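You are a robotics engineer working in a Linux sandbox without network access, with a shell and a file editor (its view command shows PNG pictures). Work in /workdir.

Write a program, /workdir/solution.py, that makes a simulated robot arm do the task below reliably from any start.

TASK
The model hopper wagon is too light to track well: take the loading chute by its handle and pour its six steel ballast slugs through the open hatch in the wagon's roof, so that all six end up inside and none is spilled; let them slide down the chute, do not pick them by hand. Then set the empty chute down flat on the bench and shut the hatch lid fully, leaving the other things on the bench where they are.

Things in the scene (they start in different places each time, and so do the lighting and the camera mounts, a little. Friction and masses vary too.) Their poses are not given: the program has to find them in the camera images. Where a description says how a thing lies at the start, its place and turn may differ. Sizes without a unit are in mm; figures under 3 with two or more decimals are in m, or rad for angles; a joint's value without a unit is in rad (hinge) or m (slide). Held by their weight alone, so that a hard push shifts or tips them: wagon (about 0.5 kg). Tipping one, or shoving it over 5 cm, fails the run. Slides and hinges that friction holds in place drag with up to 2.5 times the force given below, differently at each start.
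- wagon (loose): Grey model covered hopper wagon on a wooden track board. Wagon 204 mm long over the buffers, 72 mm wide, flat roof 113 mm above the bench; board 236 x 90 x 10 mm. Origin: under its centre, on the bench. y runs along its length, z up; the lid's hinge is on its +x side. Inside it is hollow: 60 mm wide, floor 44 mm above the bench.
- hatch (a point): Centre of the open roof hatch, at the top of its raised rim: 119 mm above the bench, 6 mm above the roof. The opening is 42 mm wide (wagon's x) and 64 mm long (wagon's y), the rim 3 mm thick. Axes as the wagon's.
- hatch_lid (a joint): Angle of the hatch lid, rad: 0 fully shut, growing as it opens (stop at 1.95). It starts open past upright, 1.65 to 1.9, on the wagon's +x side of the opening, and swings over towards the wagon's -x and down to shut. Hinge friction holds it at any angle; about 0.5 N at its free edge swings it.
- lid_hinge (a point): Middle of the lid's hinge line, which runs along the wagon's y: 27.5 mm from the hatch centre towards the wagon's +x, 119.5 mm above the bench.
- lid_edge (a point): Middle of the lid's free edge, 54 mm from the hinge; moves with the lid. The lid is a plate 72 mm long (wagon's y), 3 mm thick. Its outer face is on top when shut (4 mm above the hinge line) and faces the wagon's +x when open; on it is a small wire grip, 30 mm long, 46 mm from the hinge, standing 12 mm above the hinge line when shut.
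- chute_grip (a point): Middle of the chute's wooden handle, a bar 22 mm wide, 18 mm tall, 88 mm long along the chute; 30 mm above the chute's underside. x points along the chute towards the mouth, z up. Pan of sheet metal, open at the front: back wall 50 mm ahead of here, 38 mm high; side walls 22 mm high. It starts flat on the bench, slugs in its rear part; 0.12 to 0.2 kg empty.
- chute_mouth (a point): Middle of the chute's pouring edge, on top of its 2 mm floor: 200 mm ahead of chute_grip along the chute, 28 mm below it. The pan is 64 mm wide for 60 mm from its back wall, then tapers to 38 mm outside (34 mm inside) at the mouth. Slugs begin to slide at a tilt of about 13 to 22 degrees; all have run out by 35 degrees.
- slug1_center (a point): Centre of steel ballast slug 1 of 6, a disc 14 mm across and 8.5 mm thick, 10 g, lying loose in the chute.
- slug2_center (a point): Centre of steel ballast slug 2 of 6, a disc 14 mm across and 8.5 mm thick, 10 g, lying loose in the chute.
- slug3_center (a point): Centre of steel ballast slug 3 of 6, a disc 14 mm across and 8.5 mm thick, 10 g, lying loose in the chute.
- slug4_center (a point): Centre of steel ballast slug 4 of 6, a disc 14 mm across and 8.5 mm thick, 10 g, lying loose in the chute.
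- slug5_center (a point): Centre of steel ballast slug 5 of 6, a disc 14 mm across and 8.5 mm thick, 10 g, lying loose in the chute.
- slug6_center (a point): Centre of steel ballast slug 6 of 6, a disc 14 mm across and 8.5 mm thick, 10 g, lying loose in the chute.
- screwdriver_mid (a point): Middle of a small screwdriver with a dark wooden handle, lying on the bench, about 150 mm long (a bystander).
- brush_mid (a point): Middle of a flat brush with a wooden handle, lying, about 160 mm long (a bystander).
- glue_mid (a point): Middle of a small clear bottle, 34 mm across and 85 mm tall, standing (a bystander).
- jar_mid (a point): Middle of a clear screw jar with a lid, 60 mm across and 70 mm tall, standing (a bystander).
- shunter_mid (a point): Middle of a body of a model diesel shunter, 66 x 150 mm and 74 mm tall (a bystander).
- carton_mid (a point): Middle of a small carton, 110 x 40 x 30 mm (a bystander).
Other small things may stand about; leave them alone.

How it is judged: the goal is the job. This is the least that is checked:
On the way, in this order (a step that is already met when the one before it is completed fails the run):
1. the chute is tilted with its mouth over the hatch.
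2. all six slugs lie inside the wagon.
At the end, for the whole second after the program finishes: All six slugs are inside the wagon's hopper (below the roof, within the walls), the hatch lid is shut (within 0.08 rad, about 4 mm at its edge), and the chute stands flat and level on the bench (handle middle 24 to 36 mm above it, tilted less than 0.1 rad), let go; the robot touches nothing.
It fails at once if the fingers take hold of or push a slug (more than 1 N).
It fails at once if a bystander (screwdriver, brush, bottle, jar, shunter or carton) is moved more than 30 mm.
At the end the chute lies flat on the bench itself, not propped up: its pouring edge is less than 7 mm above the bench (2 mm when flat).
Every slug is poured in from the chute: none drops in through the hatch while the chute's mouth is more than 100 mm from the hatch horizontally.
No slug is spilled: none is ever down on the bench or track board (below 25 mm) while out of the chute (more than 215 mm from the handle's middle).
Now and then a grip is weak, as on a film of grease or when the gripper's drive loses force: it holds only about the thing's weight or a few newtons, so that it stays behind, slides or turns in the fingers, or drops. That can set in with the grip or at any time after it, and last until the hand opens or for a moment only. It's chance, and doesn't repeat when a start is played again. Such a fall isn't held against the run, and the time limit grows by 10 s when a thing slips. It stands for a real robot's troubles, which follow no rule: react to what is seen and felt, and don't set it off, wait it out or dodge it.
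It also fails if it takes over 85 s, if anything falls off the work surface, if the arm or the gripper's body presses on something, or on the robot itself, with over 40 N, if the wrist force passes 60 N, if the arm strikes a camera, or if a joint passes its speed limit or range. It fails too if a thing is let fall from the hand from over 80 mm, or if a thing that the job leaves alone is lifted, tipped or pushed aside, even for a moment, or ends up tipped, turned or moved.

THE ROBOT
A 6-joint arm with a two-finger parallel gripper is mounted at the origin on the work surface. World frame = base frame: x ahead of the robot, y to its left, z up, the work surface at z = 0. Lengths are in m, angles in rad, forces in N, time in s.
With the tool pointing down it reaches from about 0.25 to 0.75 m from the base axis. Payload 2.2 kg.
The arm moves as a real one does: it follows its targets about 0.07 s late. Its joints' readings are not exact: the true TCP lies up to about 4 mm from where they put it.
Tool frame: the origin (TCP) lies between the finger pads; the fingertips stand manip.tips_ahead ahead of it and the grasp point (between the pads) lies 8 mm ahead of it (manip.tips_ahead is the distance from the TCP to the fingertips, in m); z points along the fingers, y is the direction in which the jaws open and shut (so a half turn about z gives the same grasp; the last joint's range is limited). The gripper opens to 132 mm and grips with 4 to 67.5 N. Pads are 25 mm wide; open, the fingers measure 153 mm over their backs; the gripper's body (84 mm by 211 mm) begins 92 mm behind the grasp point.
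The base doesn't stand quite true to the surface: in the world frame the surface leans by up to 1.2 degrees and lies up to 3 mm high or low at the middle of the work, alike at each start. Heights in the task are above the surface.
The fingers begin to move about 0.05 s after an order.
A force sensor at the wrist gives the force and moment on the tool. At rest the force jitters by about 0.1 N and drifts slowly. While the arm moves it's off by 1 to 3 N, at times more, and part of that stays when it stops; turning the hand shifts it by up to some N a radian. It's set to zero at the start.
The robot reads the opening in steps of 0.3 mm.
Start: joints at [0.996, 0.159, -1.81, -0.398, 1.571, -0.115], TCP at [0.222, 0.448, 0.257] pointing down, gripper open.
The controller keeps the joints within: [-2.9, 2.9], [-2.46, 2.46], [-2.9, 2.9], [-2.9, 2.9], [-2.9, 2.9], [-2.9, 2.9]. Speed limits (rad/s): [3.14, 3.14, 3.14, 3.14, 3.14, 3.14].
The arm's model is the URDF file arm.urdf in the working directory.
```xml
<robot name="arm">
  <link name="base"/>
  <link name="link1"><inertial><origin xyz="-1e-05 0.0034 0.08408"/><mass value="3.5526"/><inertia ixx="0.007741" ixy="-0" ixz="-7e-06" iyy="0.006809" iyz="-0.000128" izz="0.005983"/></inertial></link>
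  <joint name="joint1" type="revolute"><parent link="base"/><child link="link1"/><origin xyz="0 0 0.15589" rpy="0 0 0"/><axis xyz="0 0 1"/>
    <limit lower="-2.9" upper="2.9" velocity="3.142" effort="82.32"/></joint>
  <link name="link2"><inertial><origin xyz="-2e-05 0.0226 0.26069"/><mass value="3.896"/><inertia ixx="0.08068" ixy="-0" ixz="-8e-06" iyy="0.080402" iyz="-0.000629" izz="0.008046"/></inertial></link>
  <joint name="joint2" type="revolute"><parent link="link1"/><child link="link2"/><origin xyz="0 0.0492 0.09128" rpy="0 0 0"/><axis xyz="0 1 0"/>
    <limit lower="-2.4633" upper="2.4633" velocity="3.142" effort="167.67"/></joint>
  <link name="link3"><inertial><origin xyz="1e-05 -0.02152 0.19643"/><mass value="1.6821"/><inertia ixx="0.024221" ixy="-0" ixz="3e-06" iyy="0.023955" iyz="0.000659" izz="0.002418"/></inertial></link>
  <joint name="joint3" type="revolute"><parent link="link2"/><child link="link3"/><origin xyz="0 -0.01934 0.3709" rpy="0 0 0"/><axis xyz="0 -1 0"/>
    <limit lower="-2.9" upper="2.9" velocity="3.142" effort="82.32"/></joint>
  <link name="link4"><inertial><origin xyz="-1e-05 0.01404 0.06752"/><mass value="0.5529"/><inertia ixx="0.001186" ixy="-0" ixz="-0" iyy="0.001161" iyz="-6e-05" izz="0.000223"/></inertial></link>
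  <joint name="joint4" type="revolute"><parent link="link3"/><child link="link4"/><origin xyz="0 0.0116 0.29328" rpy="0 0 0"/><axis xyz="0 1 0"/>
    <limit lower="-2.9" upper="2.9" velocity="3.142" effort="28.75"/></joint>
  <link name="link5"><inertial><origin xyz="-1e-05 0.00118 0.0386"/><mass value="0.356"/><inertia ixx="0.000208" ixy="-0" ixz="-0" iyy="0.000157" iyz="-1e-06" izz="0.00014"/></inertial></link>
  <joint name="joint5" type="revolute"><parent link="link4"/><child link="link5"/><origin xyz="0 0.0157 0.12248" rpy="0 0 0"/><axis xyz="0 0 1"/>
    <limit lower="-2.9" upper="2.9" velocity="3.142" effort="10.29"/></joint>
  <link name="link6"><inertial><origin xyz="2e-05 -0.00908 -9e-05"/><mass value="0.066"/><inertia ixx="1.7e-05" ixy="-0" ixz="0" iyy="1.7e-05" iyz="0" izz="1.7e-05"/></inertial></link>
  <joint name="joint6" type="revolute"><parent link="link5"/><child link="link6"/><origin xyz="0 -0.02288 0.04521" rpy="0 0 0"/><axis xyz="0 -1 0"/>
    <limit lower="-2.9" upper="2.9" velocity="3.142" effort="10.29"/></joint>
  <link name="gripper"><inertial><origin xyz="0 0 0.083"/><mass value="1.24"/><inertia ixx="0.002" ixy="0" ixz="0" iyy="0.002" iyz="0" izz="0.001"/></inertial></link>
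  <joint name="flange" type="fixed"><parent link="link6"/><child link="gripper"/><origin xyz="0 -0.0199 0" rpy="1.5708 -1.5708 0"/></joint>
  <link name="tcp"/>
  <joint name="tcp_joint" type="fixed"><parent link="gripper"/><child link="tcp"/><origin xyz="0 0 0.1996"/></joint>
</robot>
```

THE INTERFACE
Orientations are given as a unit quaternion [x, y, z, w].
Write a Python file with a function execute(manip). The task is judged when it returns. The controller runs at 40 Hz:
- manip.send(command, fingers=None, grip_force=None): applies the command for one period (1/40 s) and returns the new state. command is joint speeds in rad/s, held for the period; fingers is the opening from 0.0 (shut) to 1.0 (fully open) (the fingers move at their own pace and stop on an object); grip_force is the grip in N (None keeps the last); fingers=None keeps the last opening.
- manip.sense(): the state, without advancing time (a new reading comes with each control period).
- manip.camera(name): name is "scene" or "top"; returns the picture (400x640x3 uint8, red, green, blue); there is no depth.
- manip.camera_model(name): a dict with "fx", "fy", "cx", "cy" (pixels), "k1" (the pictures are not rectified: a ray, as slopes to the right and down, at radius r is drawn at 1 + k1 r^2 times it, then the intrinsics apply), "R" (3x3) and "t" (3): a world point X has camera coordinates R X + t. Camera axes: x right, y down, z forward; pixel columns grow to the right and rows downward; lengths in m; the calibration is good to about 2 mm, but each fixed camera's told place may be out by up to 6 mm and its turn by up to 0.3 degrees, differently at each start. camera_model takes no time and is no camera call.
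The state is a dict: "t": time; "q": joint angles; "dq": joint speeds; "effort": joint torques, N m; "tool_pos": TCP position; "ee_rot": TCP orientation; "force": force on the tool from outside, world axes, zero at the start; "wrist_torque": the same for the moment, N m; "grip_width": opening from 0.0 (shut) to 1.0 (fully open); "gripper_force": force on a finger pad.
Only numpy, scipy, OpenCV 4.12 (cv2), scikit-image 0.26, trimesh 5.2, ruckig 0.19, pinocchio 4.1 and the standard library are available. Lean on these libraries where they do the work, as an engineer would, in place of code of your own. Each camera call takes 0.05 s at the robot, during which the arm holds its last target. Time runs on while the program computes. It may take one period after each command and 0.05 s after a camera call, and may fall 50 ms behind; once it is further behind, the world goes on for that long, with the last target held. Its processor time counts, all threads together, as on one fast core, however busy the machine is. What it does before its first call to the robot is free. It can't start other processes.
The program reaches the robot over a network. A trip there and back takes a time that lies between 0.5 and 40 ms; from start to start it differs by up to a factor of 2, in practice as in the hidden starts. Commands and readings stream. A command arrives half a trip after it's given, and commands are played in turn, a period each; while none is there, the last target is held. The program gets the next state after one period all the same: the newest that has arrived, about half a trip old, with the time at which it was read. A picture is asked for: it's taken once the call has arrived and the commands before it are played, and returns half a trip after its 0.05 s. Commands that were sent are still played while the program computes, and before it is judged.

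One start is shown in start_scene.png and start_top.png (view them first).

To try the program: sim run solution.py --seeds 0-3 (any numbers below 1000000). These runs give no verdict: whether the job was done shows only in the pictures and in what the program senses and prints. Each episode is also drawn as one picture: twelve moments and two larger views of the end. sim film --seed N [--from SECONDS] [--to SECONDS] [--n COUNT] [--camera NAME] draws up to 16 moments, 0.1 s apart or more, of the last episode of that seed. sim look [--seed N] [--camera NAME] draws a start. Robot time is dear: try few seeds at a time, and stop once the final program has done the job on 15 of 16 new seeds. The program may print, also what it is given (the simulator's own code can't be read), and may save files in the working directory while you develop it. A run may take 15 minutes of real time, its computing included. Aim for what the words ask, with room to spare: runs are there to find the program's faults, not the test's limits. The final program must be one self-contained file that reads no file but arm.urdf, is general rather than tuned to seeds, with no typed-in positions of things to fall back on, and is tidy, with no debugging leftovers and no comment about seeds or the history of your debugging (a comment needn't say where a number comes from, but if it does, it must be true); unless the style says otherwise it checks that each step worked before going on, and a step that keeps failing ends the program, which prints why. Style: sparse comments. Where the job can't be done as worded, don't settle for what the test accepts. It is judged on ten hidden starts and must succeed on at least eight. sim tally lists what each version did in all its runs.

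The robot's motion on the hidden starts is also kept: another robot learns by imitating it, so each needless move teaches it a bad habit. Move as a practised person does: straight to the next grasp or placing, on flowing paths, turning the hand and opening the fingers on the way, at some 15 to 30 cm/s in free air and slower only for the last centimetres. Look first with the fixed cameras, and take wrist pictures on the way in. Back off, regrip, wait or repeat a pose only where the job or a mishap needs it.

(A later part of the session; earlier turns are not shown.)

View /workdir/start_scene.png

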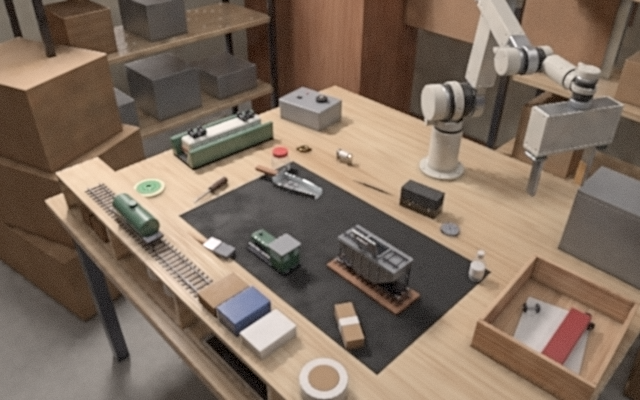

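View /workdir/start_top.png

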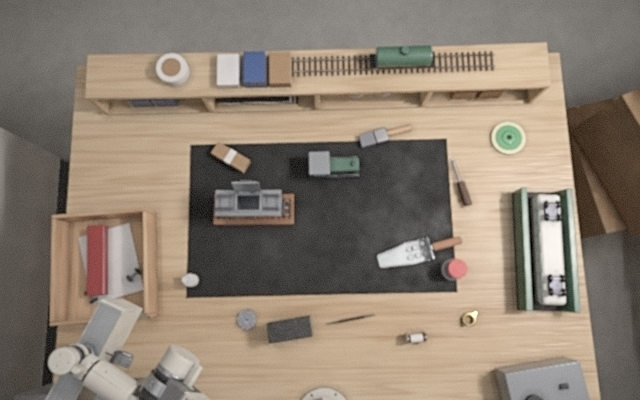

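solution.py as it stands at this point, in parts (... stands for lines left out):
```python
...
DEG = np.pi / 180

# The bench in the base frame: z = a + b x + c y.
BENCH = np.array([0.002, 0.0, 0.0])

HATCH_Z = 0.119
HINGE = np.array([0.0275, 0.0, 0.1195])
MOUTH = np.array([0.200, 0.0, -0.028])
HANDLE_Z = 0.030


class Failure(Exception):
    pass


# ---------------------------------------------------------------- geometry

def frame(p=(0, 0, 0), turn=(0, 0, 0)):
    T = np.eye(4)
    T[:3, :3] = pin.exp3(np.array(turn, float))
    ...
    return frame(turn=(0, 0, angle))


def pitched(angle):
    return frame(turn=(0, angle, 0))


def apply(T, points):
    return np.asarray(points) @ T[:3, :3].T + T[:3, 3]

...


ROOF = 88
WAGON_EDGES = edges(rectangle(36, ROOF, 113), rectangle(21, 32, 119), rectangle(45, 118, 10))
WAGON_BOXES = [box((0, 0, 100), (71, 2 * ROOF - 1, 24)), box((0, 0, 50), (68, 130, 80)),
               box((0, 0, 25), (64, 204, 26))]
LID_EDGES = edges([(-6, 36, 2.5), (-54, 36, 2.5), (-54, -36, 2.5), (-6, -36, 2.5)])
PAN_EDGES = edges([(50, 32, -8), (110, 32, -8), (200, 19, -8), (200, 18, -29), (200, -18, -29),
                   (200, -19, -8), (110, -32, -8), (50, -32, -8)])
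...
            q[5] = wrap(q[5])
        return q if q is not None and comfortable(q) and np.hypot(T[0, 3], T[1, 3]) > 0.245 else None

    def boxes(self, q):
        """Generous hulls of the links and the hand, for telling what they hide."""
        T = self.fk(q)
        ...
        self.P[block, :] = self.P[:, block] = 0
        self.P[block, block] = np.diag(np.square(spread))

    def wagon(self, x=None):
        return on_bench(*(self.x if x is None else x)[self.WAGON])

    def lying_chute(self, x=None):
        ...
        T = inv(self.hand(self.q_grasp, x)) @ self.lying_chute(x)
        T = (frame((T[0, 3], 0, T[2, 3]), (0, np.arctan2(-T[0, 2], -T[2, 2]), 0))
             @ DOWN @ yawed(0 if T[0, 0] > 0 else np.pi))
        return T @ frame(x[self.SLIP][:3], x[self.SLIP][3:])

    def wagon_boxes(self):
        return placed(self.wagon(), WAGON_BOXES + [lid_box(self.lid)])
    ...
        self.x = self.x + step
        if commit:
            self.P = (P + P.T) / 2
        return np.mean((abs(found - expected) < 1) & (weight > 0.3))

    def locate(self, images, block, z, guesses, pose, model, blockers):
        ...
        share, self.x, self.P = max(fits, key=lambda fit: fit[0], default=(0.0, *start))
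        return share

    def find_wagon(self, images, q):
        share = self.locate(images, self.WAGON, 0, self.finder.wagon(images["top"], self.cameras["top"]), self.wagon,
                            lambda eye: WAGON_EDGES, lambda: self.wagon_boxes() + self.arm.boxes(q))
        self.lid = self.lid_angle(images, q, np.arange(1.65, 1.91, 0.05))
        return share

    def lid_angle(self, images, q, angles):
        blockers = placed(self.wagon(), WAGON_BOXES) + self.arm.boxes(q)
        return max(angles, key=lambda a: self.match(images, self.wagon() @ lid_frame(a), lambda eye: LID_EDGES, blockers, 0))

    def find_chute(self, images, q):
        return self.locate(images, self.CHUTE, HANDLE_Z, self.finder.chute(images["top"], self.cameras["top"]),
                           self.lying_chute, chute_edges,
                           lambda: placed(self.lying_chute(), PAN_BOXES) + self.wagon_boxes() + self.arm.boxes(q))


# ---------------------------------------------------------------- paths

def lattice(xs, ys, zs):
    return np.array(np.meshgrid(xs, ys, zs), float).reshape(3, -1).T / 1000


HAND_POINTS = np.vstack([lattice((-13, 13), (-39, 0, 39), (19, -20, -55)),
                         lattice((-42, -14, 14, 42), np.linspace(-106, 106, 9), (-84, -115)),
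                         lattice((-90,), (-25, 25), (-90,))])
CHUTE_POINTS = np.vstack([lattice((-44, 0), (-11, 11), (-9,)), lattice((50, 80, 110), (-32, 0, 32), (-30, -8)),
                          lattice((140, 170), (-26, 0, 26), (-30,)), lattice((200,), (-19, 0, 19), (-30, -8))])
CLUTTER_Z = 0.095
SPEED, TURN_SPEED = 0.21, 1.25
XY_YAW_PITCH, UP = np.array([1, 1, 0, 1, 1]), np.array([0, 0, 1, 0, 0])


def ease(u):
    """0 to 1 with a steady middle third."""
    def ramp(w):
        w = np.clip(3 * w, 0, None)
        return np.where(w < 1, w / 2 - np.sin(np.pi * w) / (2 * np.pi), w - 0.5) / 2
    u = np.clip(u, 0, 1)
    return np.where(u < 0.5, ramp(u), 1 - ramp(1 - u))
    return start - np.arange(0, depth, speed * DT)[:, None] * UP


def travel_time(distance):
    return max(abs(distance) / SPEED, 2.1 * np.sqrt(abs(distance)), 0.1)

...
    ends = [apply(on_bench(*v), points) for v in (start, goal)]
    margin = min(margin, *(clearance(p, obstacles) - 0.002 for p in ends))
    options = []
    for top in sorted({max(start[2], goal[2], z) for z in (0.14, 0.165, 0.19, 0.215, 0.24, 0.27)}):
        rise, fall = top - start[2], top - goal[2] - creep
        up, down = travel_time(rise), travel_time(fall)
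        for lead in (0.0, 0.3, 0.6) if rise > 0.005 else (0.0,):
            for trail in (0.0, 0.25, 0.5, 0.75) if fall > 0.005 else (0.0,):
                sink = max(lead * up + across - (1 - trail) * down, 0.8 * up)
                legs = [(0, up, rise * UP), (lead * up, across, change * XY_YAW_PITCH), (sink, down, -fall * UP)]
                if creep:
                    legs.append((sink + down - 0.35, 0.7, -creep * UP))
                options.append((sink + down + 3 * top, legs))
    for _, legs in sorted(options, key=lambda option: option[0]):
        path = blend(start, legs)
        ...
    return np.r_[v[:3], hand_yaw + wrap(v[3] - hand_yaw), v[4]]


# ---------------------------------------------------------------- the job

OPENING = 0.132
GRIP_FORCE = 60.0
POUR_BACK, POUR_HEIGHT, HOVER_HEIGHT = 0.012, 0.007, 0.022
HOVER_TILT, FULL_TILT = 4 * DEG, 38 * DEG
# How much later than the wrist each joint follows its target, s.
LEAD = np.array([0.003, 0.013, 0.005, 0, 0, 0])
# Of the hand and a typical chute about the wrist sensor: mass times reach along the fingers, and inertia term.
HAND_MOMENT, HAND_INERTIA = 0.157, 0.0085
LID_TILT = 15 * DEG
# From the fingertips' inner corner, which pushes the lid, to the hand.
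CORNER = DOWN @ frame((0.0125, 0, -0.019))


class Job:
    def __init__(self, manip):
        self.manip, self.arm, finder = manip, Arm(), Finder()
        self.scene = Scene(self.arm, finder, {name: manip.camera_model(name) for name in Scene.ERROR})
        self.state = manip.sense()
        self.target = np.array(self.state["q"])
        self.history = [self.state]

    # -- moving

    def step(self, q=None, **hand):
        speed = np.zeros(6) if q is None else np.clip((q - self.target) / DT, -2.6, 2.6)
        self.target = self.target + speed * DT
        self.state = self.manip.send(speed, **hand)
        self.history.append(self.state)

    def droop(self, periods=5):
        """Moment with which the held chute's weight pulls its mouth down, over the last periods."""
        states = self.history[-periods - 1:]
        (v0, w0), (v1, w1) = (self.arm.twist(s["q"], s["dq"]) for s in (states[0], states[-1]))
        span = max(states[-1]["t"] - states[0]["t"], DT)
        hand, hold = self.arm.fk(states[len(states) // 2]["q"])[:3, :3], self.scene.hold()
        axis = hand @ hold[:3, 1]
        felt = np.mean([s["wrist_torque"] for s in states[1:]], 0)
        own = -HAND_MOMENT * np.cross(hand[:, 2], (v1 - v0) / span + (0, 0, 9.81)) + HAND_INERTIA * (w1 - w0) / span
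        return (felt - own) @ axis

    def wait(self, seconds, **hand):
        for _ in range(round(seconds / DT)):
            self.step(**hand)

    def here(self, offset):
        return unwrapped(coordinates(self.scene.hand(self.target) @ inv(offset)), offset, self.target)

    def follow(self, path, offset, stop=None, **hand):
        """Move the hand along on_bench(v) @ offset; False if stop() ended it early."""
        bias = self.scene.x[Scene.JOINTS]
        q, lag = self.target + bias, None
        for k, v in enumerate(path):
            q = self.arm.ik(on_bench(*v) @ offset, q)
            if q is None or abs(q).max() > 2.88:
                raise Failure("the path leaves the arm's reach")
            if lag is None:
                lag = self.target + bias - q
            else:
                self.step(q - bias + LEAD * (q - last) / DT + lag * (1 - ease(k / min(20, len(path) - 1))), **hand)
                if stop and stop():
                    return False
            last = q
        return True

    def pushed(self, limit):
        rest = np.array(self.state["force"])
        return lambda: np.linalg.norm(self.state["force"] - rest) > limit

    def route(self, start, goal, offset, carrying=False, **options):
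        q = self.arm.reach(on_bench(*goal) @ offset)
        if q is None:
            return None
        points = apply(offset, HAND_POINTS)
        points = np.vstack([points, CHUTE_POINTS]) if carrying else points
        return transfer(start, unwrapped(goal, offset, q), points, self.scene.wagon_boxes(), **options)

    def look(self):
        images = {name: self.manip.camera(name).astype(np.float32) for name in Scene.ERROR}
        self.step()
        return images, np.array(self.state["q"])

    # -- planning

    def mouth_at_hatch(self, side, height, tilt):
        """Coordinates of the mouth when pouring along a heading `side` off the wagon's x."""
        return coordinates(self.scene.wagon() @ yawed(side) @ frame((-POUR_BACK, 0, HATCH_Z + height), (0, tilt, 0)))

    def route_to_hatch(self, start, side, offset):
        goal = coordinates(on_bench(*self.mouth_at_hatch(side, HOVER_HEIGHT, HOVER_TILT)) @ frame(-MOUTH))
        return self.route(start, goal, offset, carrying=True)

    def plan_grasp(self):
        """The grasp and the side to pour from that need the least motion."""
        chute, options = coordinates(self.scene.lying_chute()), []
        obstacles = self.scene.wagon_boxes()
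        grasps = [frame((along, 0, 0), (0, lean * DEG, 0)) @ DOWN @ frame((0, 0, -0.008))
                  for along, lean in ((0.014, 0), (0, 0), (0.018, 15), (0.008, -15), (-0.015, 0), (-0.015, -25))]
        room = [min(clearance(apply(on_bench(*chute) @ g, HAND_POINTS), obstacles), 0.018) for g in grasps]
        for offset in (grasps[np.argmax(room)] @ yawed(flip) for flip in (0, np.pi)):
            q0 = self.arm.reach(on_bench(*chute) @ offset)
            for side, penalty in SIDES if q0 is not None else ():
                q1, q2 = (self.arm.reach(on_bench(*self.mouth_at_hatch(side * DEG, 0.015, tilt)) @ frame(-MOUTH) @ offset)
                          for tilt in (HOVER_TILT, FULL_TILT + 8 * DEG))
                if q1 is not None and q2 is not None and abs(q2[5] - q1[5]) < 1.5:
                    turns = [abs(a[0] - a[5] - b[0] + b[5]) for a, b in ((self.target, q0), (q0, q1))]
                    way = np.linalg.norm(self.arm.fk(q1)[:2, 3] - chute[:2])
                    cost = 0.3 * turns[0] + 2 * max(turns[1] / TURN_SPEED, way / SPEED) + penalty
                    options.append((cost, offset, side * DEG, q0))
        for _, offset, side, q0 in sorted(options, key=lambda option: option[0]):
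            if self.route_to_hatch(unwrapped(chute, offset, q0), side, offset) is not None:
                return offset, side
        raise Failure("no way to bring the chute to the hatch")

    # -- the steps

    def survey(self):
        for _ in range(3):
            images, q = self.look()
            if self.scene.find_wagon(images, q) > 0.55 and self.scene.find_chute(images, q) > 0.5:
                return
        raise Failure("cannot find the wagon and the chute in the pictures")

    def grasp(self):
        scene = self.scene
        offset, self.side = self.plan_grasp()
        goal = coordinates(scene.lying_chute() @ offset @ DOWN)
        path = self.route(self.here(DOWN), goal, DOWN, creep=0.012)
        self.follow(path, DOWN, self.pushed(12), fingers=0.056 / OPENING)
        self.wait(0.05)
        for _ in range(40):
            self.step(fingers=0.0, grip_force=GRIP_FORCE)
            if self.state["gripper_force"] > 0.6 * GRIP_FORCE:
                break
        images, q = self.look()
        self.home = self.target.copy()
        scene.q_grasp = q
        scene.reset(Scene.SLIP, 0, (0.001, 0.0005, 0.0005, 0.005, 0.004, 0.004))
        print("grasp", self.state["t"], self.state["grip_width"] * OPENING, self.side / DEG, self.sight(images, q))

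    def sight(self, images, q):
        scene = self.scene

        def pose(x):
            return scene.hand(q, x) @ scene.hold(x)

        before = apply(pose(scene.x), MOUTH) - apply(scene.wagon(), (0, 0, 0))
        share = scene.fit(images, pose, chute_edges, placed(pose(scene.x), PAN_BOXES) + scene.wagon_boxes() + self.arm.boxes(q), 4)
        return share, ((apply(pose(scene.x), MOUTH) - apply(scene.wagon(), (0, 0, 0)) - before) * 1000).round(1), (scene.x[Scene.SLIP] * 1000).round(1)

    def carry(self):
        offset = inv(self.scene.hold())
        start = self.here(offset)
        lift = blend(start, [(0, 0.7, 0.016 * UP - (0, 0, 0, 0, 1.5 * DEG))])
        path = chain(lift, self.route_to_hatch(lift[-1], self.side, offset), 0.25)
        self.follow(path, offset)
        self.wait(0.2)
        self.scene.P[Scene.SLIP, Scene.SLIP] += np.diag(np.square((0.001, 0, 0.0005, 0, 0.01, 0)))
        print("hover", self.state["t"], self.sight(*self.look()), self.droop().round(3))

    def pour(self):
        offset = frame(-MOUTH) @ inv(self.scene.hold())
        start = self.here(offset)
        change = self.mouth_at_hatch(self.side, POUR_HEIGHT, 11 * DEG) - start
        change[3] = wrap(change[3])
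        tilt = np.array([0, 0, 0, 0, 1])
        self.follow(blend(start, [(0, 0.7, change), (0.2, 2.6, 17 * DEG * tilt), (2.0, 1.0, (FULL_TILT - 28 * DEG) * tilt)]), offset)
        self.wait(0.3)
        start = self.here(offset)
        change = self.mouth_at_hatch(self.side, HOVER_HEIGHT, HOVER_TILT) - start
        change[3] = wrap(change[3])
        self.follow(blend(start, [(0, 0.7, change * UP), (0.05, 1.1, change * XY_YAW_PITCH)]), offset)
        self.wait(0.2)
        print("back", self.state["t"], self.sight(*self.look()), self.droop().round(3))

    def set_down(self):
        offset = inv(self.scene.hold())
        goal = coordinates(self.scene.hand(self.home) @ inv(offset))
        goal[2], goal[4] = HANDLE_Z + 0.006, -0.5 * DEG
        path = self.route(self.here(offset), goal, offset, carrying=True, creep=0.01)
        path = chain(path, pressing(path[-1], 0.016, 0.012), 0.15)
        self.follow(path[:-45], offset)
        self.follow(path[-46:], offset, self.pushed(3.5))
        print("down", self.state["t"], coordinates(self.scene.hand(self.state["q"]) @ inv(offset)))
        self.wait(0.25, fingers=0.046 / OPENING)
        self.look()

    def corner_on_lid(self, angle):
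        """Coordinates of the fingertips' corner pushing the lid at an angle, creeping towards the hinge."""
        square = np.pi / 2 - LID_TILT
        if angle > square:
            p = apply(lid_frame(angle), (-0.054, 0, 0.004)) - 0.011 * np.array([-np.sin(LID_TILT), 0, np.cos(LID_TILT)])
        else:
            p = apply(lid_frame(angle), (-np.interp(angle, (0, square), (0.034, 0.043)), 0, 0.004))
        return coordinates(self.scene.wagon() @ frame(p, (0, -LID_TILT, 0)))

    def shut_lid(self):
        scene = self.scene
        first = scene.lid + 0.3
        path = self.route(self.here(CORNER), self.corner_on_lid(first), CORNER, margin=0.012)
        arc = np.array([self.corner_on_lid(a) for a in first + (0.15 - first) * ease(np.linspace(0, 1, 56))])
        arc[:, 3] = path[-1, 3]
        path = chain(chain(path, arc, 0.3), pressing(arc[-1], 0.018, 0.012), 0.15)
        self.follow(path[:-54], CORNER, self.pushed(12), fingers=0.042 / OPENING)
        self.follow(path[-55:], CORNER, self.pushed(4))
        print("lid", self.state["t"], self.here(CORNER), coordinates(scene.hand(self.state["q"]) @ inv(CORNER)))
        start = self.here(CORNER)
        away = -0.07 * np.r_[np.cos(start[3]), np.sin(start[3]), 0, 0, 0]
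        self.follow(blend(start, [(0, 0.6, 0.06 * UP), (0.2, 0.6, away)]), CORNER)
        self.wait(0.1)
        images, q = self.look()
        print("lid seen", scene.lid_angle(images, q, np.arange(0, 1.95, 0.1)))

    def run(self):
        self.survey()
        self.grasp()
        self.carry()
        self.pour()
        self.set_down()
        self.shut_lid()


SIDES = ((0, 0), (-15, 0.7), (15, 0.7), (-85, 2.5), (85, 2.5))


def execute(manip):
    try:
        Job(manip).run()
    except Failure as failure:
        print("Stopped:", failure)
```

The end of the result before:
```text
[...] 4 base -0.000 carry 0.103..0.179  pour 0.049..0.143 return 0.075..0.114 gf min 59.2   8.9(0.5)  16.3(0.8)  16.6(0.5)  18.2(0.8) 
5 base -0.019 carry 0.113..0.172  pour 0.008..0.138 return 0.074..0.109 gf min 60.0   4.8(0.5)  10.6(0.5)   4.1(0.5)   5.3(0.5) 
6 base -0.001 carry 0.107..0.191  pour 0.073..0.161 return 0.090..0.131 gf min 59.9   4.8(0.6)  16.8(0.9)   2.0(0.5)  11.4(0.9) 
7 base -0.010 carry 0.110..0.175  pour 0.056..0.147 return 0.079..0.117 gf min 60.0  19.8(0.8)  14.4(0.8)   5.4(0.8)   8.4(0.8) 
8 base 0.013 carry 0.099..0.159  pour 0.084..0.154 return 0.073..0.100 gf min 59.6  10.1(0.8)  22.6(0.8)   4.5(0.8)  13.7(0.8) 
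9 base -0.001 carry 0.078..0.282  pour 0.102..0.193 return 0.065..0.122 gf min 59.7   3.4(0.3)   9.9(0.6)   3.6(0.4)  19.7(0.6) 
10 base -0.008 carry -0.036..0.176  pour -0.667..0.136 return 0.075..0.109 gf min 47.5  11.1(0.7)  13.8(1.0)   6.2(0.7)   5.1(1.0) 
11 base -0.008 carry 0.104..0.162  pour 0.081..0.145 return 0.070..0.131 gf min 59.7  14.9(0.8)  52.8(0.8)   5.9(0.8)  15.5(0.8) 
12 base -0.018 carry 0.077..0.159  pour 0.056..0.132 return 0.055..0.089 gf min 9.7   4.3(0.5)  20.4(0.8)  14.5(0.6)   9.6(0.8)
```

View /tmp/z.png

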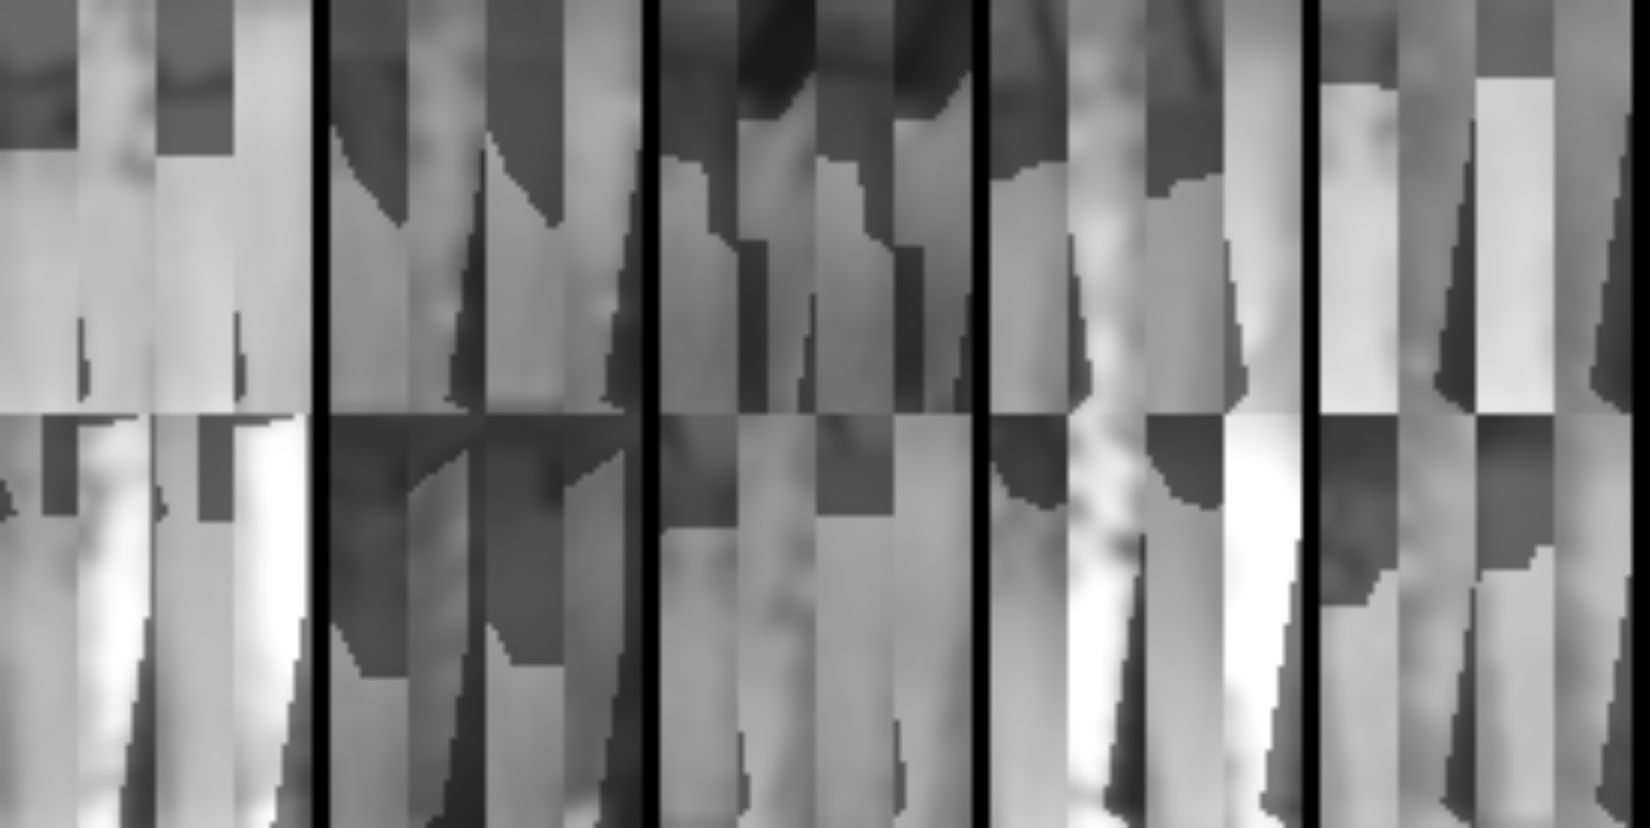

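```bash
cd /workdir; python - <<'E'
s=open('dev/p1.py').read()
s=s.replace("BENCH = np.array([0.002, 0.0, 0.0])","BENCH = np.array([-0.0028, 0.007, -0.002])")
s=s.replace('''class Failure(Exception):
    pass
''','''class Failure(Exception):
    """Ends the program."""


class Mishap(Exception):
    """Calls for putting the chute down and taking it again."""
''')
s=s.replace('''        return T @ frame(x[self.SLIP][:3], x[self.SLIP][3:])
''','''        pivot = apply(inv(T), PADS)
        return T @ frame(pivot + x[self.SLIP][:3], x[self.SLIP][3:]) @ frame(-pivot)
''')
s=s.replace("HANDLE_Z = 0.030\n","HANDLE_Z = 0.030\nPADS = np.array([0.0, 0.0, 0.008])\n")
s=s.replace("return np.mean((abs(found - expected) < 1) & (weight > 0.3))","return np.sum((abs(found - expected) < 1) & (weight > 0.3)) / (len(found) + 4)")
s=s.replace('''    def wagon(self, x=None):
        return on_bench''','''    def loosen(self, block, spread):
        self.P[block, block] += np.diag(np.square(spread))

    def wagon(self, x=None):
        return on_bench''')
s=s.replace('''def pitched(angle):
    return frame(turn=(0, angle, 0))


''','')
s=s.replace("LID_EDGES = edges([(-6, 36, 2.5), (-54, 36, 2.5), (-54, -36, 2.5), (-6, -36, 2.5)])","LID_EDGES = edges([(-6, 36, 3), (-54, 36, 3), (-54, -36, 3), (-6, -36, 3)])")
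s=s.replace("ROOF = 88\n","").replace("rectangle(36, ROOF, 113)","rectangle(36, 88, 113)").replace("(71, 2 * ROOF - 1, 24)","(71, 175, 24)")
s=s.replace('''    def boxes(self, q):''','''    def trace(self, poses, q):
        """Joints along a series of hand poses, or None if it leaves the reach."""
        out = []
        for T in poses:
            q = self.ik(T, q)
            if q is None or abs(q).max() > 2.87:
                return None
            out.append(q)
        return np.array(out)

    def boxes(self, q):''')
a=s.index('    def find_wagon')
s=s[:a]+'''    def find_wagon(self, images, q):
        share = self.locate(images, self.WAGON, 0, self.finder.wagon(images["top"], self.cameras["top"]), self.wagon,
                            lambda eye: WAGON_EDGES, lambda: self.wagon_boxes() + self.arm.boxes(q))
        self.lid = self.lid_angle(images, q, np.arange(1.65, 1.91, 0.05))
        return share

    def track_wagon(self, images, q):
        self.loosen(self.WAGON, (0.002, 0.002, 0, 0.015))
        self.fit(images, self.wagon, lambda eye: WAGON_EDGES, self.wagon_boxes() + self.arm.boxes(q), 3)

    def lid_angle(self, images, q, angles):
        blockers = placed(self.wagon(), WAGON_BOXES) + self.arm.boxes(q)
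        return max(angles, key=lambda a: self.match(images, self.wagon() @ lid_frame(a), lambda eye: LID_EDGES, blockers, 0))

    def around_chute(self, T, q):
        return placed(T, PAN_BOXES) + self.wagon_boxes() + self.arm.boxes(q)

    def find_chute(self, images, q, guesses=None):
        guesses = guesses or self.finder.chute(images["top"], self.cameras["top"])
        return self.locate(images, self.CHUTE, HANDLE_Z, guesses, self.lying_chute, chute_edges,
                           lambda: self.around_chute(self.lying_chute(), q))

    def track_held_chute(self, images, q, slipped=False):
        def pose(x):
            return self.hand(q, x) @ self.hold(x)

        def fit_at(pitch):
            T = pose(np.r_[self.x[:-2], pitch, self.x[-1]])
            return self.match(images, T, chute_edges, self.around_chute(T, q), 1.5)

        if slipped:
            pitch = max(np.arange(-4, 60, 2) * DEG, key=fit_at)
            self.reset(self.SLIP, (0, 0, 0, 0, pitch, 0), (0.003, 0.0005, 0.002, 0.005, 0.04, 0.004))
        for last in (False, True):
            share = self.fit(images, pose, chute_edges, self.around_chute(pose(self.x), q), 1.5 if last else 5, last)
        return share
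'''
open('dev/p1.py','w').write(s)

s=open('dev/p2.py').read()
s=s[:s.index('# ---------------------------------------------------------------- the job')]
s=s.replace("XY_YAW_PITCH, UP = np.array([1, 1, 0, 1, 1]), np.array([0, 0, 1, 0, 0])","XY_YAW_PITCH, UP, TILT = np.array([[1, 1, 0, 1, 1], [0, 0, 1, 0, 0], [0, 0, 0, 0, 1]])")
s=s.replace('''for z in (0.14, 0.165, 0.19, 0.215, 0.24, 0.27)}):
        rise, fall = top - start[2], top - goal[2] - creep
''','''for z in (0, 0.14, 0.165, 0.19, 0.215, 0.24, 0.27, 0.33, 0.38)}):
        slow = min(creep, top - goal[2])
        rise, fall = top - start[2], top - goal[2] - slow
''').replace('''                if creep:
                    legs.append((sink + down - 0.35, 0.7, -creep * UP))''','''                if slow:
                    legs.append((max(sink + down - 0.35, 0), 0.7, -slow * UP))''')
s=s.replace('''def travel_time(''','''def resting(path, seconds):
    return np.vstack([path] + [path[-1]] * round(seconds / DT))


def change_to(start, goal):
    change = goal - start
    change[3] = wrap(change[3])
    return change


def forwards(v, distance):
    return distance * np.r_[np.cos(v[3]), np.sin(v[3]), 0, 0, 0]


def travel_time(''')
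s=s.replace("# ---------------------------------------------------------------- paths\n","# ---------------------------------------------------------------- paths\n# A path is a series of coordinates (x, y, z, yaw, pitch) on the bench, one for each period.\n# The hand's pose is on_bench(*coordinates) @ offset.\n")
s+='''# ---------------------------------------------------------------- the job

OPENING = 0.132
GRIP_FORCE, LIGHT_GRIP = 60.0, 8.0
# How much later than the wrist each joint follows its target, s.
LEAD = np.array([0.003, 0.013, 0.005, 0, 0, 0])
# The hand with a chute in it, about the wrist sensor: mass moment along the fingers, and inertia term.
HAND_MOMENT, HAND_INERTIA = 0.157, 0.0085
# Pouring headings off the wagon's x with their handicaps, s: square towards the lid leaves the most room.
SIDES = ((0, 0), (-15, 0.7), (15, 0.7), (-85, 4), (85, 4))
POUR_BACK, POUR_HEIGHT, HOVER_HEIGHT = 0.012, 0.007, 0.022
HOVER_TILT, HANGING_TILT = 4 * DEG, 70 * DEG
LID_TILT = 15 * DEG
# From the fingertips' lower corner, which pushes the lid, to the hand.
CORNER = DOWN @ frame((0.0125, 0, -0.019))


class Job:
    def __init__(self, manip):
        self.manip, self.arm, finder = manip, Arm(), Finder()
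        self.scene = Scene(self.arm, finder, {name: manip.camera_model(name) for name in Scene.ERROR})
        self.state = manip.sense()
        self.history = [self.state]
        self.target, self.speed = np.array(self.state["q"]), np.zeros(6)
        self.lookout = self.here(DOWN)
        self.gap, self.grip = OPENING, GRIP_FORCE
        self.side = self.grasp_offset = self.spot = self.full_droop = None
        self.tare, self.poured = 0.0, False

    # -- moving

    def step(self, q=None):
        speed = np.zeros(6) if q is None else (q - self.target) / DT
        self.speed = speed / max(1, abs(speed).max() / 2.4)
        self.target = self.target + self.speed * DT
        self.state = self.manip.send(self.speed, fingers=self.gap / OPENING, grip_force=self.grip)
        self.history.append(self.state)

    def wait(self, seconds):
        for _ in range(round(seconds / DT)):
            self.step()

    def brake(self):
        while abs(self.speed).max() > 0.03:
            self.step(self.target + 0.6 * self.speed * DT)

    def here(self, offset):
        return unwrapped(coordinates(self.scene.hand(self.target) @ inv(offset)), offset, self.target)

    def follow(self, path, offset, stop=lambda: False):
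        """False if stop() ended the move early."""
        bias = self.scene.x[Scene.JOINTS]
        joints = None if path is None else self.arm.trace([on_bench(*v) @ offset for v in path], self.target + bias)
        if joints is None:
            raise Failure("no free path within the arm's reach")
        merge = 1 - ease(np.arange(len(joints)) / min(20, len(joints) - 1))
        joints = joints - bias + merge[:, None] * (self.target + bias - joints[0])
        for q in joints[1:] + LEAD * np.diff(joints, axis=0) / DT:
            self.step(q)
            if stop():
                return False
        return True

    def route(self, start, goal, offset, carrying=False, **options):
        q = self.arm.reach(on_bench(*goal) @ offset)
        if q is None:
            return None
        points = apply(offset, HAND_POINTS)
        points = np.vstack([points, CHUTE_POINTS]) if carrying else points
        path = transfer(start, unwrapped(goal, offset, q), points, self.scene.wagon_boxes(), **options)
        if path is None or self.arm.trace([on_bench(*v) @ offset for v in path[::-5]], q) is None:
            return None
        return path

    # -- sensing

    def look(self):
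        images = {name: self.manip.camera(name).astype(np.float32) for name in Scene.ERROR}
        self.step()
        return images, np.array(self.state["q"])

    def felt_at(self, offset):
        return coordinates(self.scene.hand(self.state["q"]) @ inv(offset))

    def pushed(self, limit):
        rest = np.mean([s["force"] for s in self.history[-4:]], 0)
        return lambda: np.linalg.norm(self.state["force"] - rest) > limit

    def droop(self, periods=5):
        """Moment with which the held chute's weight pulls its mouth down, over the last periods."""
        states = self.history[-periods - 1:]
        (v0, w0), (v1, w1) = (self.arm.twist(s["q"], s["dq"]) for s in (states[0], states[-1]))
        span = max(states[-1]["t"] - states[0]["t"], DT)
        hand = self.arm.fk(np.array(states[len(states) // 2]["q"]))[:3, :3]
        own = HAND_INERTIA * (w1 - w0) / span - HAND_MOMENT * np.cross(hand[:, 2], (v1 - v0) / span + (0, 0, 9.81))
        felt = np.mean([s["wrist_torque"] for s in states[1:]], 0)
        return (felt - own) @ hand @ self.grasp_offset[1, :3] - self.tare

    def holding(self):
        return 0.018 < self.state["grip_width"] * OPENING < 0.025

    def weak(self):
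        return not self.holding() or self.state["gripper_force"] < 0.9 * self.grip

    def slipping(self):
        aloft = self.felt_at(self.grasp_offset)[2] > HANDLE_Z + 0.012
        return self.weak() or aloft and self.droop() < 0.025

    # -- planning

    def mouth_at_hatch(self, side, height, tilt, off_lid=0.0):
        T = self.scene.wagon() @ frame((-off_lid * abs(np.sin(side)), 0, HATCH_Z + height)) @ yawed(side)
        return coordinates(T @ frame((-POUR_BACK, 0, 0), (0, tilt, 0)))

    def route_to_hatch(self, start, side, offset):
        goal = coordinates(on_bench(*self.mouth_at_hatch(side, HOVER_HEIGHT, HOVER_TILT, 0.01)) @ frame(-MOUTH))
        return self.route(start, goal, offset, carrying=True, margin=0.02)

    def plan_grasp(self):
        """The approach, grasp and side to pour from that need the least motion."""
        chute, obstacles, options = coordinates(self.scene.lying_chute()), self.scene.wagon_boxes(), []
        grasps = [frame((along, 0, 0), (0, lean * DEG, 0)) @ DOWN @ frame(-PADS)
                  for along, lean in ((0.014, 0), (0, 0), (0.016, 15), (0.008, -15), (-0.015, 0), (-0.015, -25), (0.014, 28))]
        room = [min(clearance(apply(on_bench(*chute) @ g, HAND_POINTS), obstacles), 0.018) for g in grasps]
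        for offset in (grasps[np.argmax(room)] @ yawed(flip) for flip in (0, np.pi)):
            q0 = self.arm.reach(on_bench(*chute) @ offset)
            for side, handicap in SIDES if q0 is not None else ():
                q1, q2 = (self.arm.reach(on_bench(*self.mouth_at_hatch(side * DEG, 0.015, tilt)) @ frame(-MOUTH) @ offset)
                          for tilt in (HOVER_TILT, 46 * DEG))
                if q1 is not None and q2 is not None and abs(q2[5] - q1[5]) < 1.5:
                    turns = [abs(a[0] - a[5] - b[0] + b[5]) for a, b in ((self.target, q0), (q0, q1))]
                    way = np.linalg.norm(self.arm.fk(q1)[:2, 3] - chute[:2])
                    cost = turns[0] * (0.3 if self.spot is None else 5) + 2 * max(turns[1] / TURN_SPEED, way / SPEED)
                    options.append((cost + handicap, offset, side * DEG, q0))
        for _, offset, side, q0 in sorted(options, key=lambda option: option[0]):
            if self.route_to_hatch(unwrapped(chute, offset, q0) + 0.016 * UP, side, offset) is not None:
                path = self.route(self.here(DOWN), coordinates(on_bench(*chute) @ offset @ DOWN), DOWN, creep=0.012)
                if path is not None:
                    return path, offset, side
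        raise Failure("no way to bring the chute to the hatch")

    # -- the steps

    def survey(self):
        for _ in range(3):
            images, q = self.look()
            if self.scene.find_wagon(images, q) > 0.5 and self.scene.find_chute(images, q) > 0.45:
                return
        raise Failure("cannot find the wagon and the chute, lying flat, in the pictures")

    def grasp(self):
        scene = self.scene
        path, self.grasp_offset, self.side = self.plan_grasp()
        self.gap, self.grip = 0.056, GRIP_FORCE
        if not self.follow(path, DOWN, self.pushed(14)):
            raise Mishap("the hand met something on its way to the handle")
        self.wait(0.05)
        self.gap = 0.0
        self.wait(0.05)
        self.tare += self.droop(3)
        for _ in range(25):
            self.step()
            if self.holding() and self.state["gripper_force"] > 2:
                break
        images, q = self.look()
        scene.q_grasp = q
        scene.reset(Scene.SLIP, 0, (0.001, 0.0005, 0.0005, 0.005, 0.004, 0.004))
        if self.holding():
            scene.track_held_chute(images, q)
        if not self.poured:
            self.spot = coordinates(scene.hand(q) @ scene.hold())
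        if self.weak():
            raise Mishap("no firm grip on the handle")

    def over_spot(self):
        return np.linalg.norm((self.felt_at(self.grasp_offset) - self.spot)[:2]) < 0.025

    def catch(self):
        """Stop, and tip the hand back at once so that the slugs stay in a chute that has dipped."""
        offset = frame((0, 0, -0.1)) @ inv(self.scene.hold())
        start = self.here(offset)
        drift = change_to(coordinates(self.scene.hand(self.target - self.speed * DT) @ inv(offset)), start) / DT
        t = np.arange(0, 0.75, DT)[:, None]
        tip = 1 - np.clip(1 - t / 0.45, 0, 1) ** 2
        self.follow(start + drift * 0.08 * (1 - np.exp(-t / 0.08)) - 30 * DEG * tip * TILT, offset)

    def carry(self):
        scene, droops = self.scene, []

        def watch():
            droops.append(self.droop())
            return self.slipping()

        offset = inv(scene.hold())
        path = blend(self.here(offset), [(0, 0.7, 0.016 * UP - 1.5 * DEG * TILT)])
        for _ in range(3):
            onward = self.route_to_hatch(path[-1], self.side, offset)
            if onward is None:
                raise Mishap("no path to the hatch with this grip")
            path = resting(chain(path, onward, 0.25), 0.2)
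            slipped = not self.follow(path, offset, watch)
            arrived = np.linalg.norm((self.felt_at(offset) - path[-1])[:3]) < 0.015
            if slipped and not arrived and self.over_spot():
                raise Mishap("the chute slipped as it was lifted")
            if slipped and not arrived:
                self.catch()
            elif slipped:
                self.brake()
                self.wait(0.15)
            if not self.holding() or self.weak() and not arrived:
                raise Mishap("the chute slipped on the way to the hatch; slugs may have been spilled")
            scene.loosen(Scene.SLIP, (0.001, 0, 0.0005, 0, 0.008, 0))
            if scene.track_held_chute(*self.look(), slipped) < 0.25:
                raise Mishap("the chute is not seen where the hand should hold it")
            if arrived:
                self.full_droop = max(self.droop(), np.median(droops[-30:]) - 0.01)
                return
            print("The chute dipped in the fingers on the way; caught it.")
            offset = inv(scene.hold())
            path = self.here(offset)[None]
        raise Mishap("the chute keeps slipping")

    def pour(self):
        scene = self.scene
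        for full_tilt in (38 * DEG, 46 * DEG):
            offset, first = frame(-MOUTH) @ inv(scene.hold()), len(self.history)
            start = self.here(offset)
            lower = change_to(start, self.mouth_at_hatch(self.side, POUR_HEIGHT, 11 * DEG))
            tipping = blend(start, [(0, 0.7, lower), (0.2, 2.6, 17 * DEG * TILT), (2.0, 1.0, (full_tilt - 28 * DEG) * TILT)])
            back = change_to(tipping[-1], self.mouth_at_hatch(self.side, HOVER_HEIGHT, HOVER_TILT, 0.005))
            righting = blend(tipping[-1], [(0, 0.7, back * UP), (0.05, 1.1, back * XY_YAW_PITCH)])
            if not self.follow(np.vstack([resting(tipping, 0.3), resting(righting, 0.2)]), offset, lambda: not self.holding()):
                self.poured = self.history and len(self.history) - first > len(tipping)
                raise Mishap("the chute slid out of the fingers at the hatch")
            if self.slipping():
                self.poured = True
                raise Mishap("the grip gave way during the pour, and the chute rests on the wagon")
            slipped = min(s["gripper_force"] for s in self.history[first:]) < 0.9 * self.grip
            scene.loosen(Scene.SLIP, (0.0005, 0, 0.0005, 0, 0.008, 0))
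            scene.track_held_chute(*self.look(), slipped)
            # The slugs make about 0.033 N m; any that jam at the mouth make more than they did at the back.
            lost = self.full_droop - self.droop()
            if lost > (0.012 if full_tilt < 40 * DEG else -0.01):
                self.poured = True
                return
            print("The chute feels no lighter after pouring.")
        self.lay_down()
        raise Failure("slugs stay in the chute")

    def set_down(self):
        offset = inv(self.scene.hold())
        goal = np.r_[self.spot[:2], HANDLE_Z + 0.006, self.spot[3], -0.5 * DEG]
        path = self.route(self.here(offset), goal, offset, carrying=True, creep=0.01, margin=0.02)
        if path is None:
            raise Mishap("no path back with this grip")
        path = chain(path, pressing(path[-1], 0.016, 0.012), 0.15)
        if not self.follow(path[:-45], offset, lambda: self.slipping() and self.felt_at(offset)[2] > HANDLE_Z + 0.02):
            raise Mishap("the empty chute slipped")
        touched = not self.follow(path[-46:], offset, self.pushed(3.5))
        if not touched or self.felt_at(offset)[2] > HANDLE_Z + 0.007:
            raise Mishap("the chute did not meet the bench where expected")
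        self.gap = 0.046
        self.wait(0.1)
        self.scene.track_wagon(*self.look())
        if self.state["grip_width"] * OPENING < 0.03:
            self.wait(0.2)

    def lay_down(self):
        """Bring a chute that may swing in the fingers down flat on its spot, pivoting on its mouth."""
        offset = self.grasp_offset
        hit = self.pushed(25)

        def give_way():
            if self.droop(3) < -0.15:
                self.grip = LIGHT_GRIP
            return hit() or not self.holding()

        start = self.here(offset)
        if self.over_spot():
            drop = change_to(start, np.r_[self.spot[:2], HANDLE_Z + 0.001, self.spot[3], 0])
            self.follow(resting(blend(start, [(0, 0.1 + 0.8 * travel_time(drop[2]), drop)]), 0.1), offset, give_way)
            return
        length = MOUTH[0] - apply(offset, PADS)[0]
        rest = np.r_[self.spot[:2], HANDLE_Z + 0.001, self.spot[3], 0]
        arc = np.array([rest + forwards(rest, length * (1 - np.cos(a)) + HANDLE_Z * np.sin(a))
                        + (length * np.sin(a) + HANDLE_Z * (np.cos(a) - 1)) * UP
                        for a in HANGING_TILT * (1 - ease(np.linspace(0, 1, 90)))])
        height = length + 0.13
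        rise = blend(start, [(0, 1.3, (height - start[2]) * UP + forwards(start, 0.06) - start[4] * TILT)])
        hanging = frame((MOUTH[0] - length, 0, 0), (0, HANGING_TILT, 0)) @ frame((length - MOUTH[0], 0, 0))
        q = self.arm.reach(on_bench(*arc[0]) @ offset)
        if q is None:
            raise Failure("no room to lay the swinging chute down")
        points = np.vstack([apply(offset, HAND_POINTS), apply(hanging, CHUTE_POINTS)])
        across = transfer(rise[-1], unwrapped(arc[0], offset, q), points, self.scene.wagon_boxes())
        if across is None:
            raise Failure("no room to lay the swinging chute down")
        arc[:, 3] = across[-1, 3]
        if self.follow(chain(rise, across, 0.2), offset, lambda: not self.holding()):
            self.follow(resting(arc, 0.1), offset, give_way)

    def recover(self):
        """Leave the chute lying on the bench, let go and found again."""
        self.brake()
        if self.gap == 0 and self.holding():
            self.lay_down()
            self.brake()
        x, y, z, yaw, _ = self.felt_at(self.grasp_offset)
        at_hand = self.gap == 0 and z < HANDLE_Z + 0.05
        self.gap, self.grip = 0.056, GRIP_FORCE
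        self.wait(0.25)
        if not (at_hand and self.scene.find_chute(*self.look(), [(x, y, yaw)]) > 0.45):
            self.follow(self.route(self.here(DOWN), self.lookout, DOWN), DOWN)
            self.wait(0.1)
            self.survey()

    def chute_lies_free(self):
        board = placed(self.scene.wagon(), [box((0, 0, 5), (90, 236, 60))])
        return clearance(apply(self.scene.lying_chute(), CHUTE_POINTS), board) > 0.002

    def corner_on_lid(self, angle):
        """Where the fingertips' corner pushes the lid; it creeps towards the hinge, which steadies the wagon."""
        square = np.pi / 2 - LID_TILT
        if angle > square:
            p = apply(lid_frame(angle), (-0.054, 0, 0.004)) - 0.011 * np.array([-np.sin(LID_TILT), 0, np.cos(LID_TILT)])
        else:
            p = apply(lid_frame(angle), (-np.interp(angle, (0, square), (0.034, 0.043)), 0, 0.004))
        return coordinates(self.scene.wagon() @ frame(p, (0, -LID_TILT, 0)))

    def shut_lid(self):
        """Sweep the lid over with the fingers astride its wire grip, and press it home."""
        scene = self.scene
        for _ in range(3):
            first = min(scene.lid + 0.4, 2.2)
            path = self.route(self.here(CORNER), self.corner_on_lid(first), CORNER, margin=0.012)
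            if path is None:
                raise Failure("cannot reach behind the lid")
            arc = np.array([self.corner_on_lid(a) for a in first + (0.15 - first) * ease(np.linspace(0, 1, 56))])
            arc[:, 3] = path[-1, 3]
            path = chain(chain(path, arc, 0.3), pressing(arc[-1], 0.018, 0.012), 0.15)
            self.gap = 0.042
            pressed = self.follow(path[:-54], CORNER, self.pushed(12)) and not self.follow(path[-55:], CORNER, self.pushed(4))
            pressed = pressed and self.felt_at(CORNER)[2] < self.corner_on_lid(0)[2] + 0.004
            start = self.here(CORNER)
            self.follow(resting(blend(start, [(0, 0.7, 0.06 * UP), (0.25, 0.6, forwards(start, -0.07))]), 0.1), CORNER)
            images, q = self.look()
            scene.lid = scene.lid_angle(images, q, np.arange(0, 1.96, 0.05))
            if pressed and scene.lid < 0.25:
                return
            print("The lid is not shut yet.")
            scene.track_wagon(images, q)
        raise Failure("the lid does not shut")

    def run(self):
        self.survey()
        for _ in range(4):
            try:
                self.grasp()
                if not self.poured:
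                    self.carry()
                    self.pour()
                self.set_down()
                break
            except Mishap as mishap:
                print(f"Mishap at {self.state['t']:.1f} s: {mishap}.")
                self.recover()
                if self.poured and self.chute_lies_free():
                    break
        else:
            raise Failure("too many mishaps with the chute")
        self.shut_lid()


def execute(manip):
    try:
        Job(manip).run()
        print("Slugs poured, chute set down, lid shut.")
    except Failure as failure:
        print(f"Stopped: {failure}.")
'''
s=s.replace("self.poured = self.history and len(self.history)","self.poured = len(self.history)")
open('dev/p2.py','w').write(s)
E
cat dev/p1.py dev/p2.py > solution.py
cat > dev/plan.py <<'E'
# planning over random layouts, kinematics only
import sys,pickle,time,collections,numpy as np
sys.path.insert(0,'.'); import solution as S
d=pickle.load(open('data/s0.pkl','rb')); F=S.Finder(); S.Finder=lambda:F
class M:
    def __init__(s): s.q=np.array([0.996,0.159,-1.81,-0.398,1.571,-0.115]); s.t=0; s.v=[]; s.qs=[]
    def sense(s): return dict(t=s.t,dq=np.zeros(6),q=s.q.copy(),force=np.zeros(3),wrist_torque=np.zeros(3),grip_width=22/132,gripper_force=60)
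    def send(s,c,**k): s.q=s.q+c/40; s.t+=1/40; s.v.append(c); s.qs.append(s.q); return s.sense()
    def camera(s,n): return np.zeros((1,1,3))
    def camera_model(s,n): return d[n][1]
S.Scene.track_held_chute=lambda *a:1; S.Scene.track_wagon=lambda *a:1; S.Scene.lid_angle=lambda *a:0
S.Job.slipping=lambda s:False
S.Job.droop=lambda s,p=5:.1-.002*s.state['t']*3
S.Job.pushed=lambda s,l:(lambda: l==3.5 and s.felt_at(s.grasp_offset)[2]<.031 or l==4 and s.felt_at(S.CORNER)[2]<.1235)
np.set_printoptions(precision=2,suppress=True,linewidth=200)
rng=np.random.default_rng(int(sys.argv[1])); n=0; C=collections.Counter(); TT=[]; VV=[]; RR=[]
foot=S.lattice(np.linspace(-44,200,14),(-32,0,32),(-30,))
while n<int(sys.argv[2]):
    w=(rng.uniform(.43,.66),rng.uniform(-.28,.28),0,rng.uniform(-.32,.32)); yaw=rng.uniform(-np.pi,np.pi)
    c=np.array([rng.uniform(.40,.68)-.08*np.cos(yaw),rng.uniform(-.33,.33)-.08*np.sin(yaw),.03,yaw])
    if not .36<np.hypot(*c[:2])<.72 or np.hypot(*w[:2])>.7 or S.clearance(S.apply(S.on_bench(*c),foot),S.placed(S.on_bench(*w),[S.box((0,0,0),(90,236,20))]))<.025: continue
    n+=1; m=M(); j=S.Job(m); j.scene.x[18:22]=w; j.scene.x[22:26]=c; j.scene.lid=rng.uniform(1.65,1.9)
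    try:
        for f in (j.grasp,j.carry,j.pour,j.set_down if len(sys.argv)<4 else j.lay_down,j.shut_lid): f()
    except (S.Failure,S.Mishap) as e: print(f.__name__,repr(e),np.array(w),c,j.side); C['fail']+=1; continue
    C[round(j.side/S.DEG)]+=1; TT.append(m.t); VV.append(np.abs(m.v).max())
    room=S.clearance(S.apply(S.on_bench(*c)@j.grasp_offset,S.HAND_POINTS),S.placed(S.on_bench(*w),S.WAGON_BOXES+[S.lid_box(1.8)])); RR.append(room*1000)
print(C,np.percentile(TT,[0,50,100]),np.percentile(VV,[50,90,100]),np.sort(RR)[:8])
E
export OMP_NUM_THREADS=1; for i in 1 2 3; do python dev/plan.py $i 100 & done; python dev/plan.py 4 60 lay; wait
```

```text
lay_down Failure('no room to lay the swinging chute down') [0.53 0.16 0.   0.31] [ 0.62  0.34  0.03 -0.82] 0.0
lay_down Failure('no room to lay the swinging chute down') [ 0.46  0.09  0.   -0.01] [0.49 0.29 0.03 0.  ] 0.0
lay_down Failure('no room to lay the swinging chute down') [ 0.47 -0.14  0.    0.32] [ 0.51  0.07  0.03 -0.52] 0.0
lay_down Failure('no room to lay the swinging chute down') [0.61 0.07 0.   0.3 ] [ 0.56 -0.12  0.03 -0.66] -1.4835298641951802
lay_down Failure('no room to lay the swinging chute down') [ 0.43  0.09  0.   -0.26] [ 0.59 -0.23  0.03 -0.53] 0.0
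lay_down Failure('no room to lay the swinging chute down') [ 0.53  0.26  0.   -0.09] [ 0.58 -0.31  0.03  0.57] 0.0
lay_down Failure("no free path within the arm's reach") [ 0.63 -0.13  0.   -0.23] [0.57 0.21 0.03 0.61] -1.4835298641951802
lay_down Failure('no room to lay the swinging chute down') [ 0.51  0.17  0.   -0.04] [ 0.61 -0.19  0.03 -0.55] 0.0
Counter({0: 34, 'fail': 8, -85: 6, 85: 5, 15: 5, -15: 2}) [14.48 20.97 24.6 ] [1.76 2.17 2.4 ] [18.94 19.1  19.26 20.82 24.72 27.13 35.78 37.88]
grasp Failure('no way to bring the chute to the hatch') [0.62 0.26 0.   0.22] [ 0.61  0.06  0.03 -3.08] None
grasp Failure('no way to bring the chute to the hatch') [ 0.57  0.27  0.   -0.04] [ 0.44  0.25  0.03 -2.02] None
Counter({0: 63, -85: 16, 85: 14, 15: 3, -15: 2, 'fail': 2}) [15.55 18.06 22.47] [1.67 2.02 2.32] [12.6  16.14 20.01 20.39 21.22 22.93 22.97 23.32]
grasp Failure('no way to bring the chute to the hatch') [ 0.66  0.23  0.   -0.18] [ 0.65 -0.03  0.03 -2.31] None
Counter({0: 61, 85: 18, -85: 10, -15: 7, 15: 3, 'fail': 1}) [15.73 18.5  21.9 ] [1.62 1.99 2.23] [10.   10.   20.44 23.65 23.84 25.89 31.   32.2 ]
grasp Failure('no way to bring the chute to the hatch') [ 0.44 -0.05  0.    0.22] [ 0.59  0.02  0.03 -1.65] None
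grasp Failure('no way to bring the chute to the hatch') [ 0.65 -0.26  0.    0.22] [0.51 0.25 0.03 2.19] None
Counter({0: 61, 85: 16, -85: 10, -15: 7, 15: 4, 'fail': 2}) [15.58 18.58 22.85] [1.66 2.04 2.4 ] [10.   10.   10.49 18.04 19.07 19.19 21.58 24.1 ]
```

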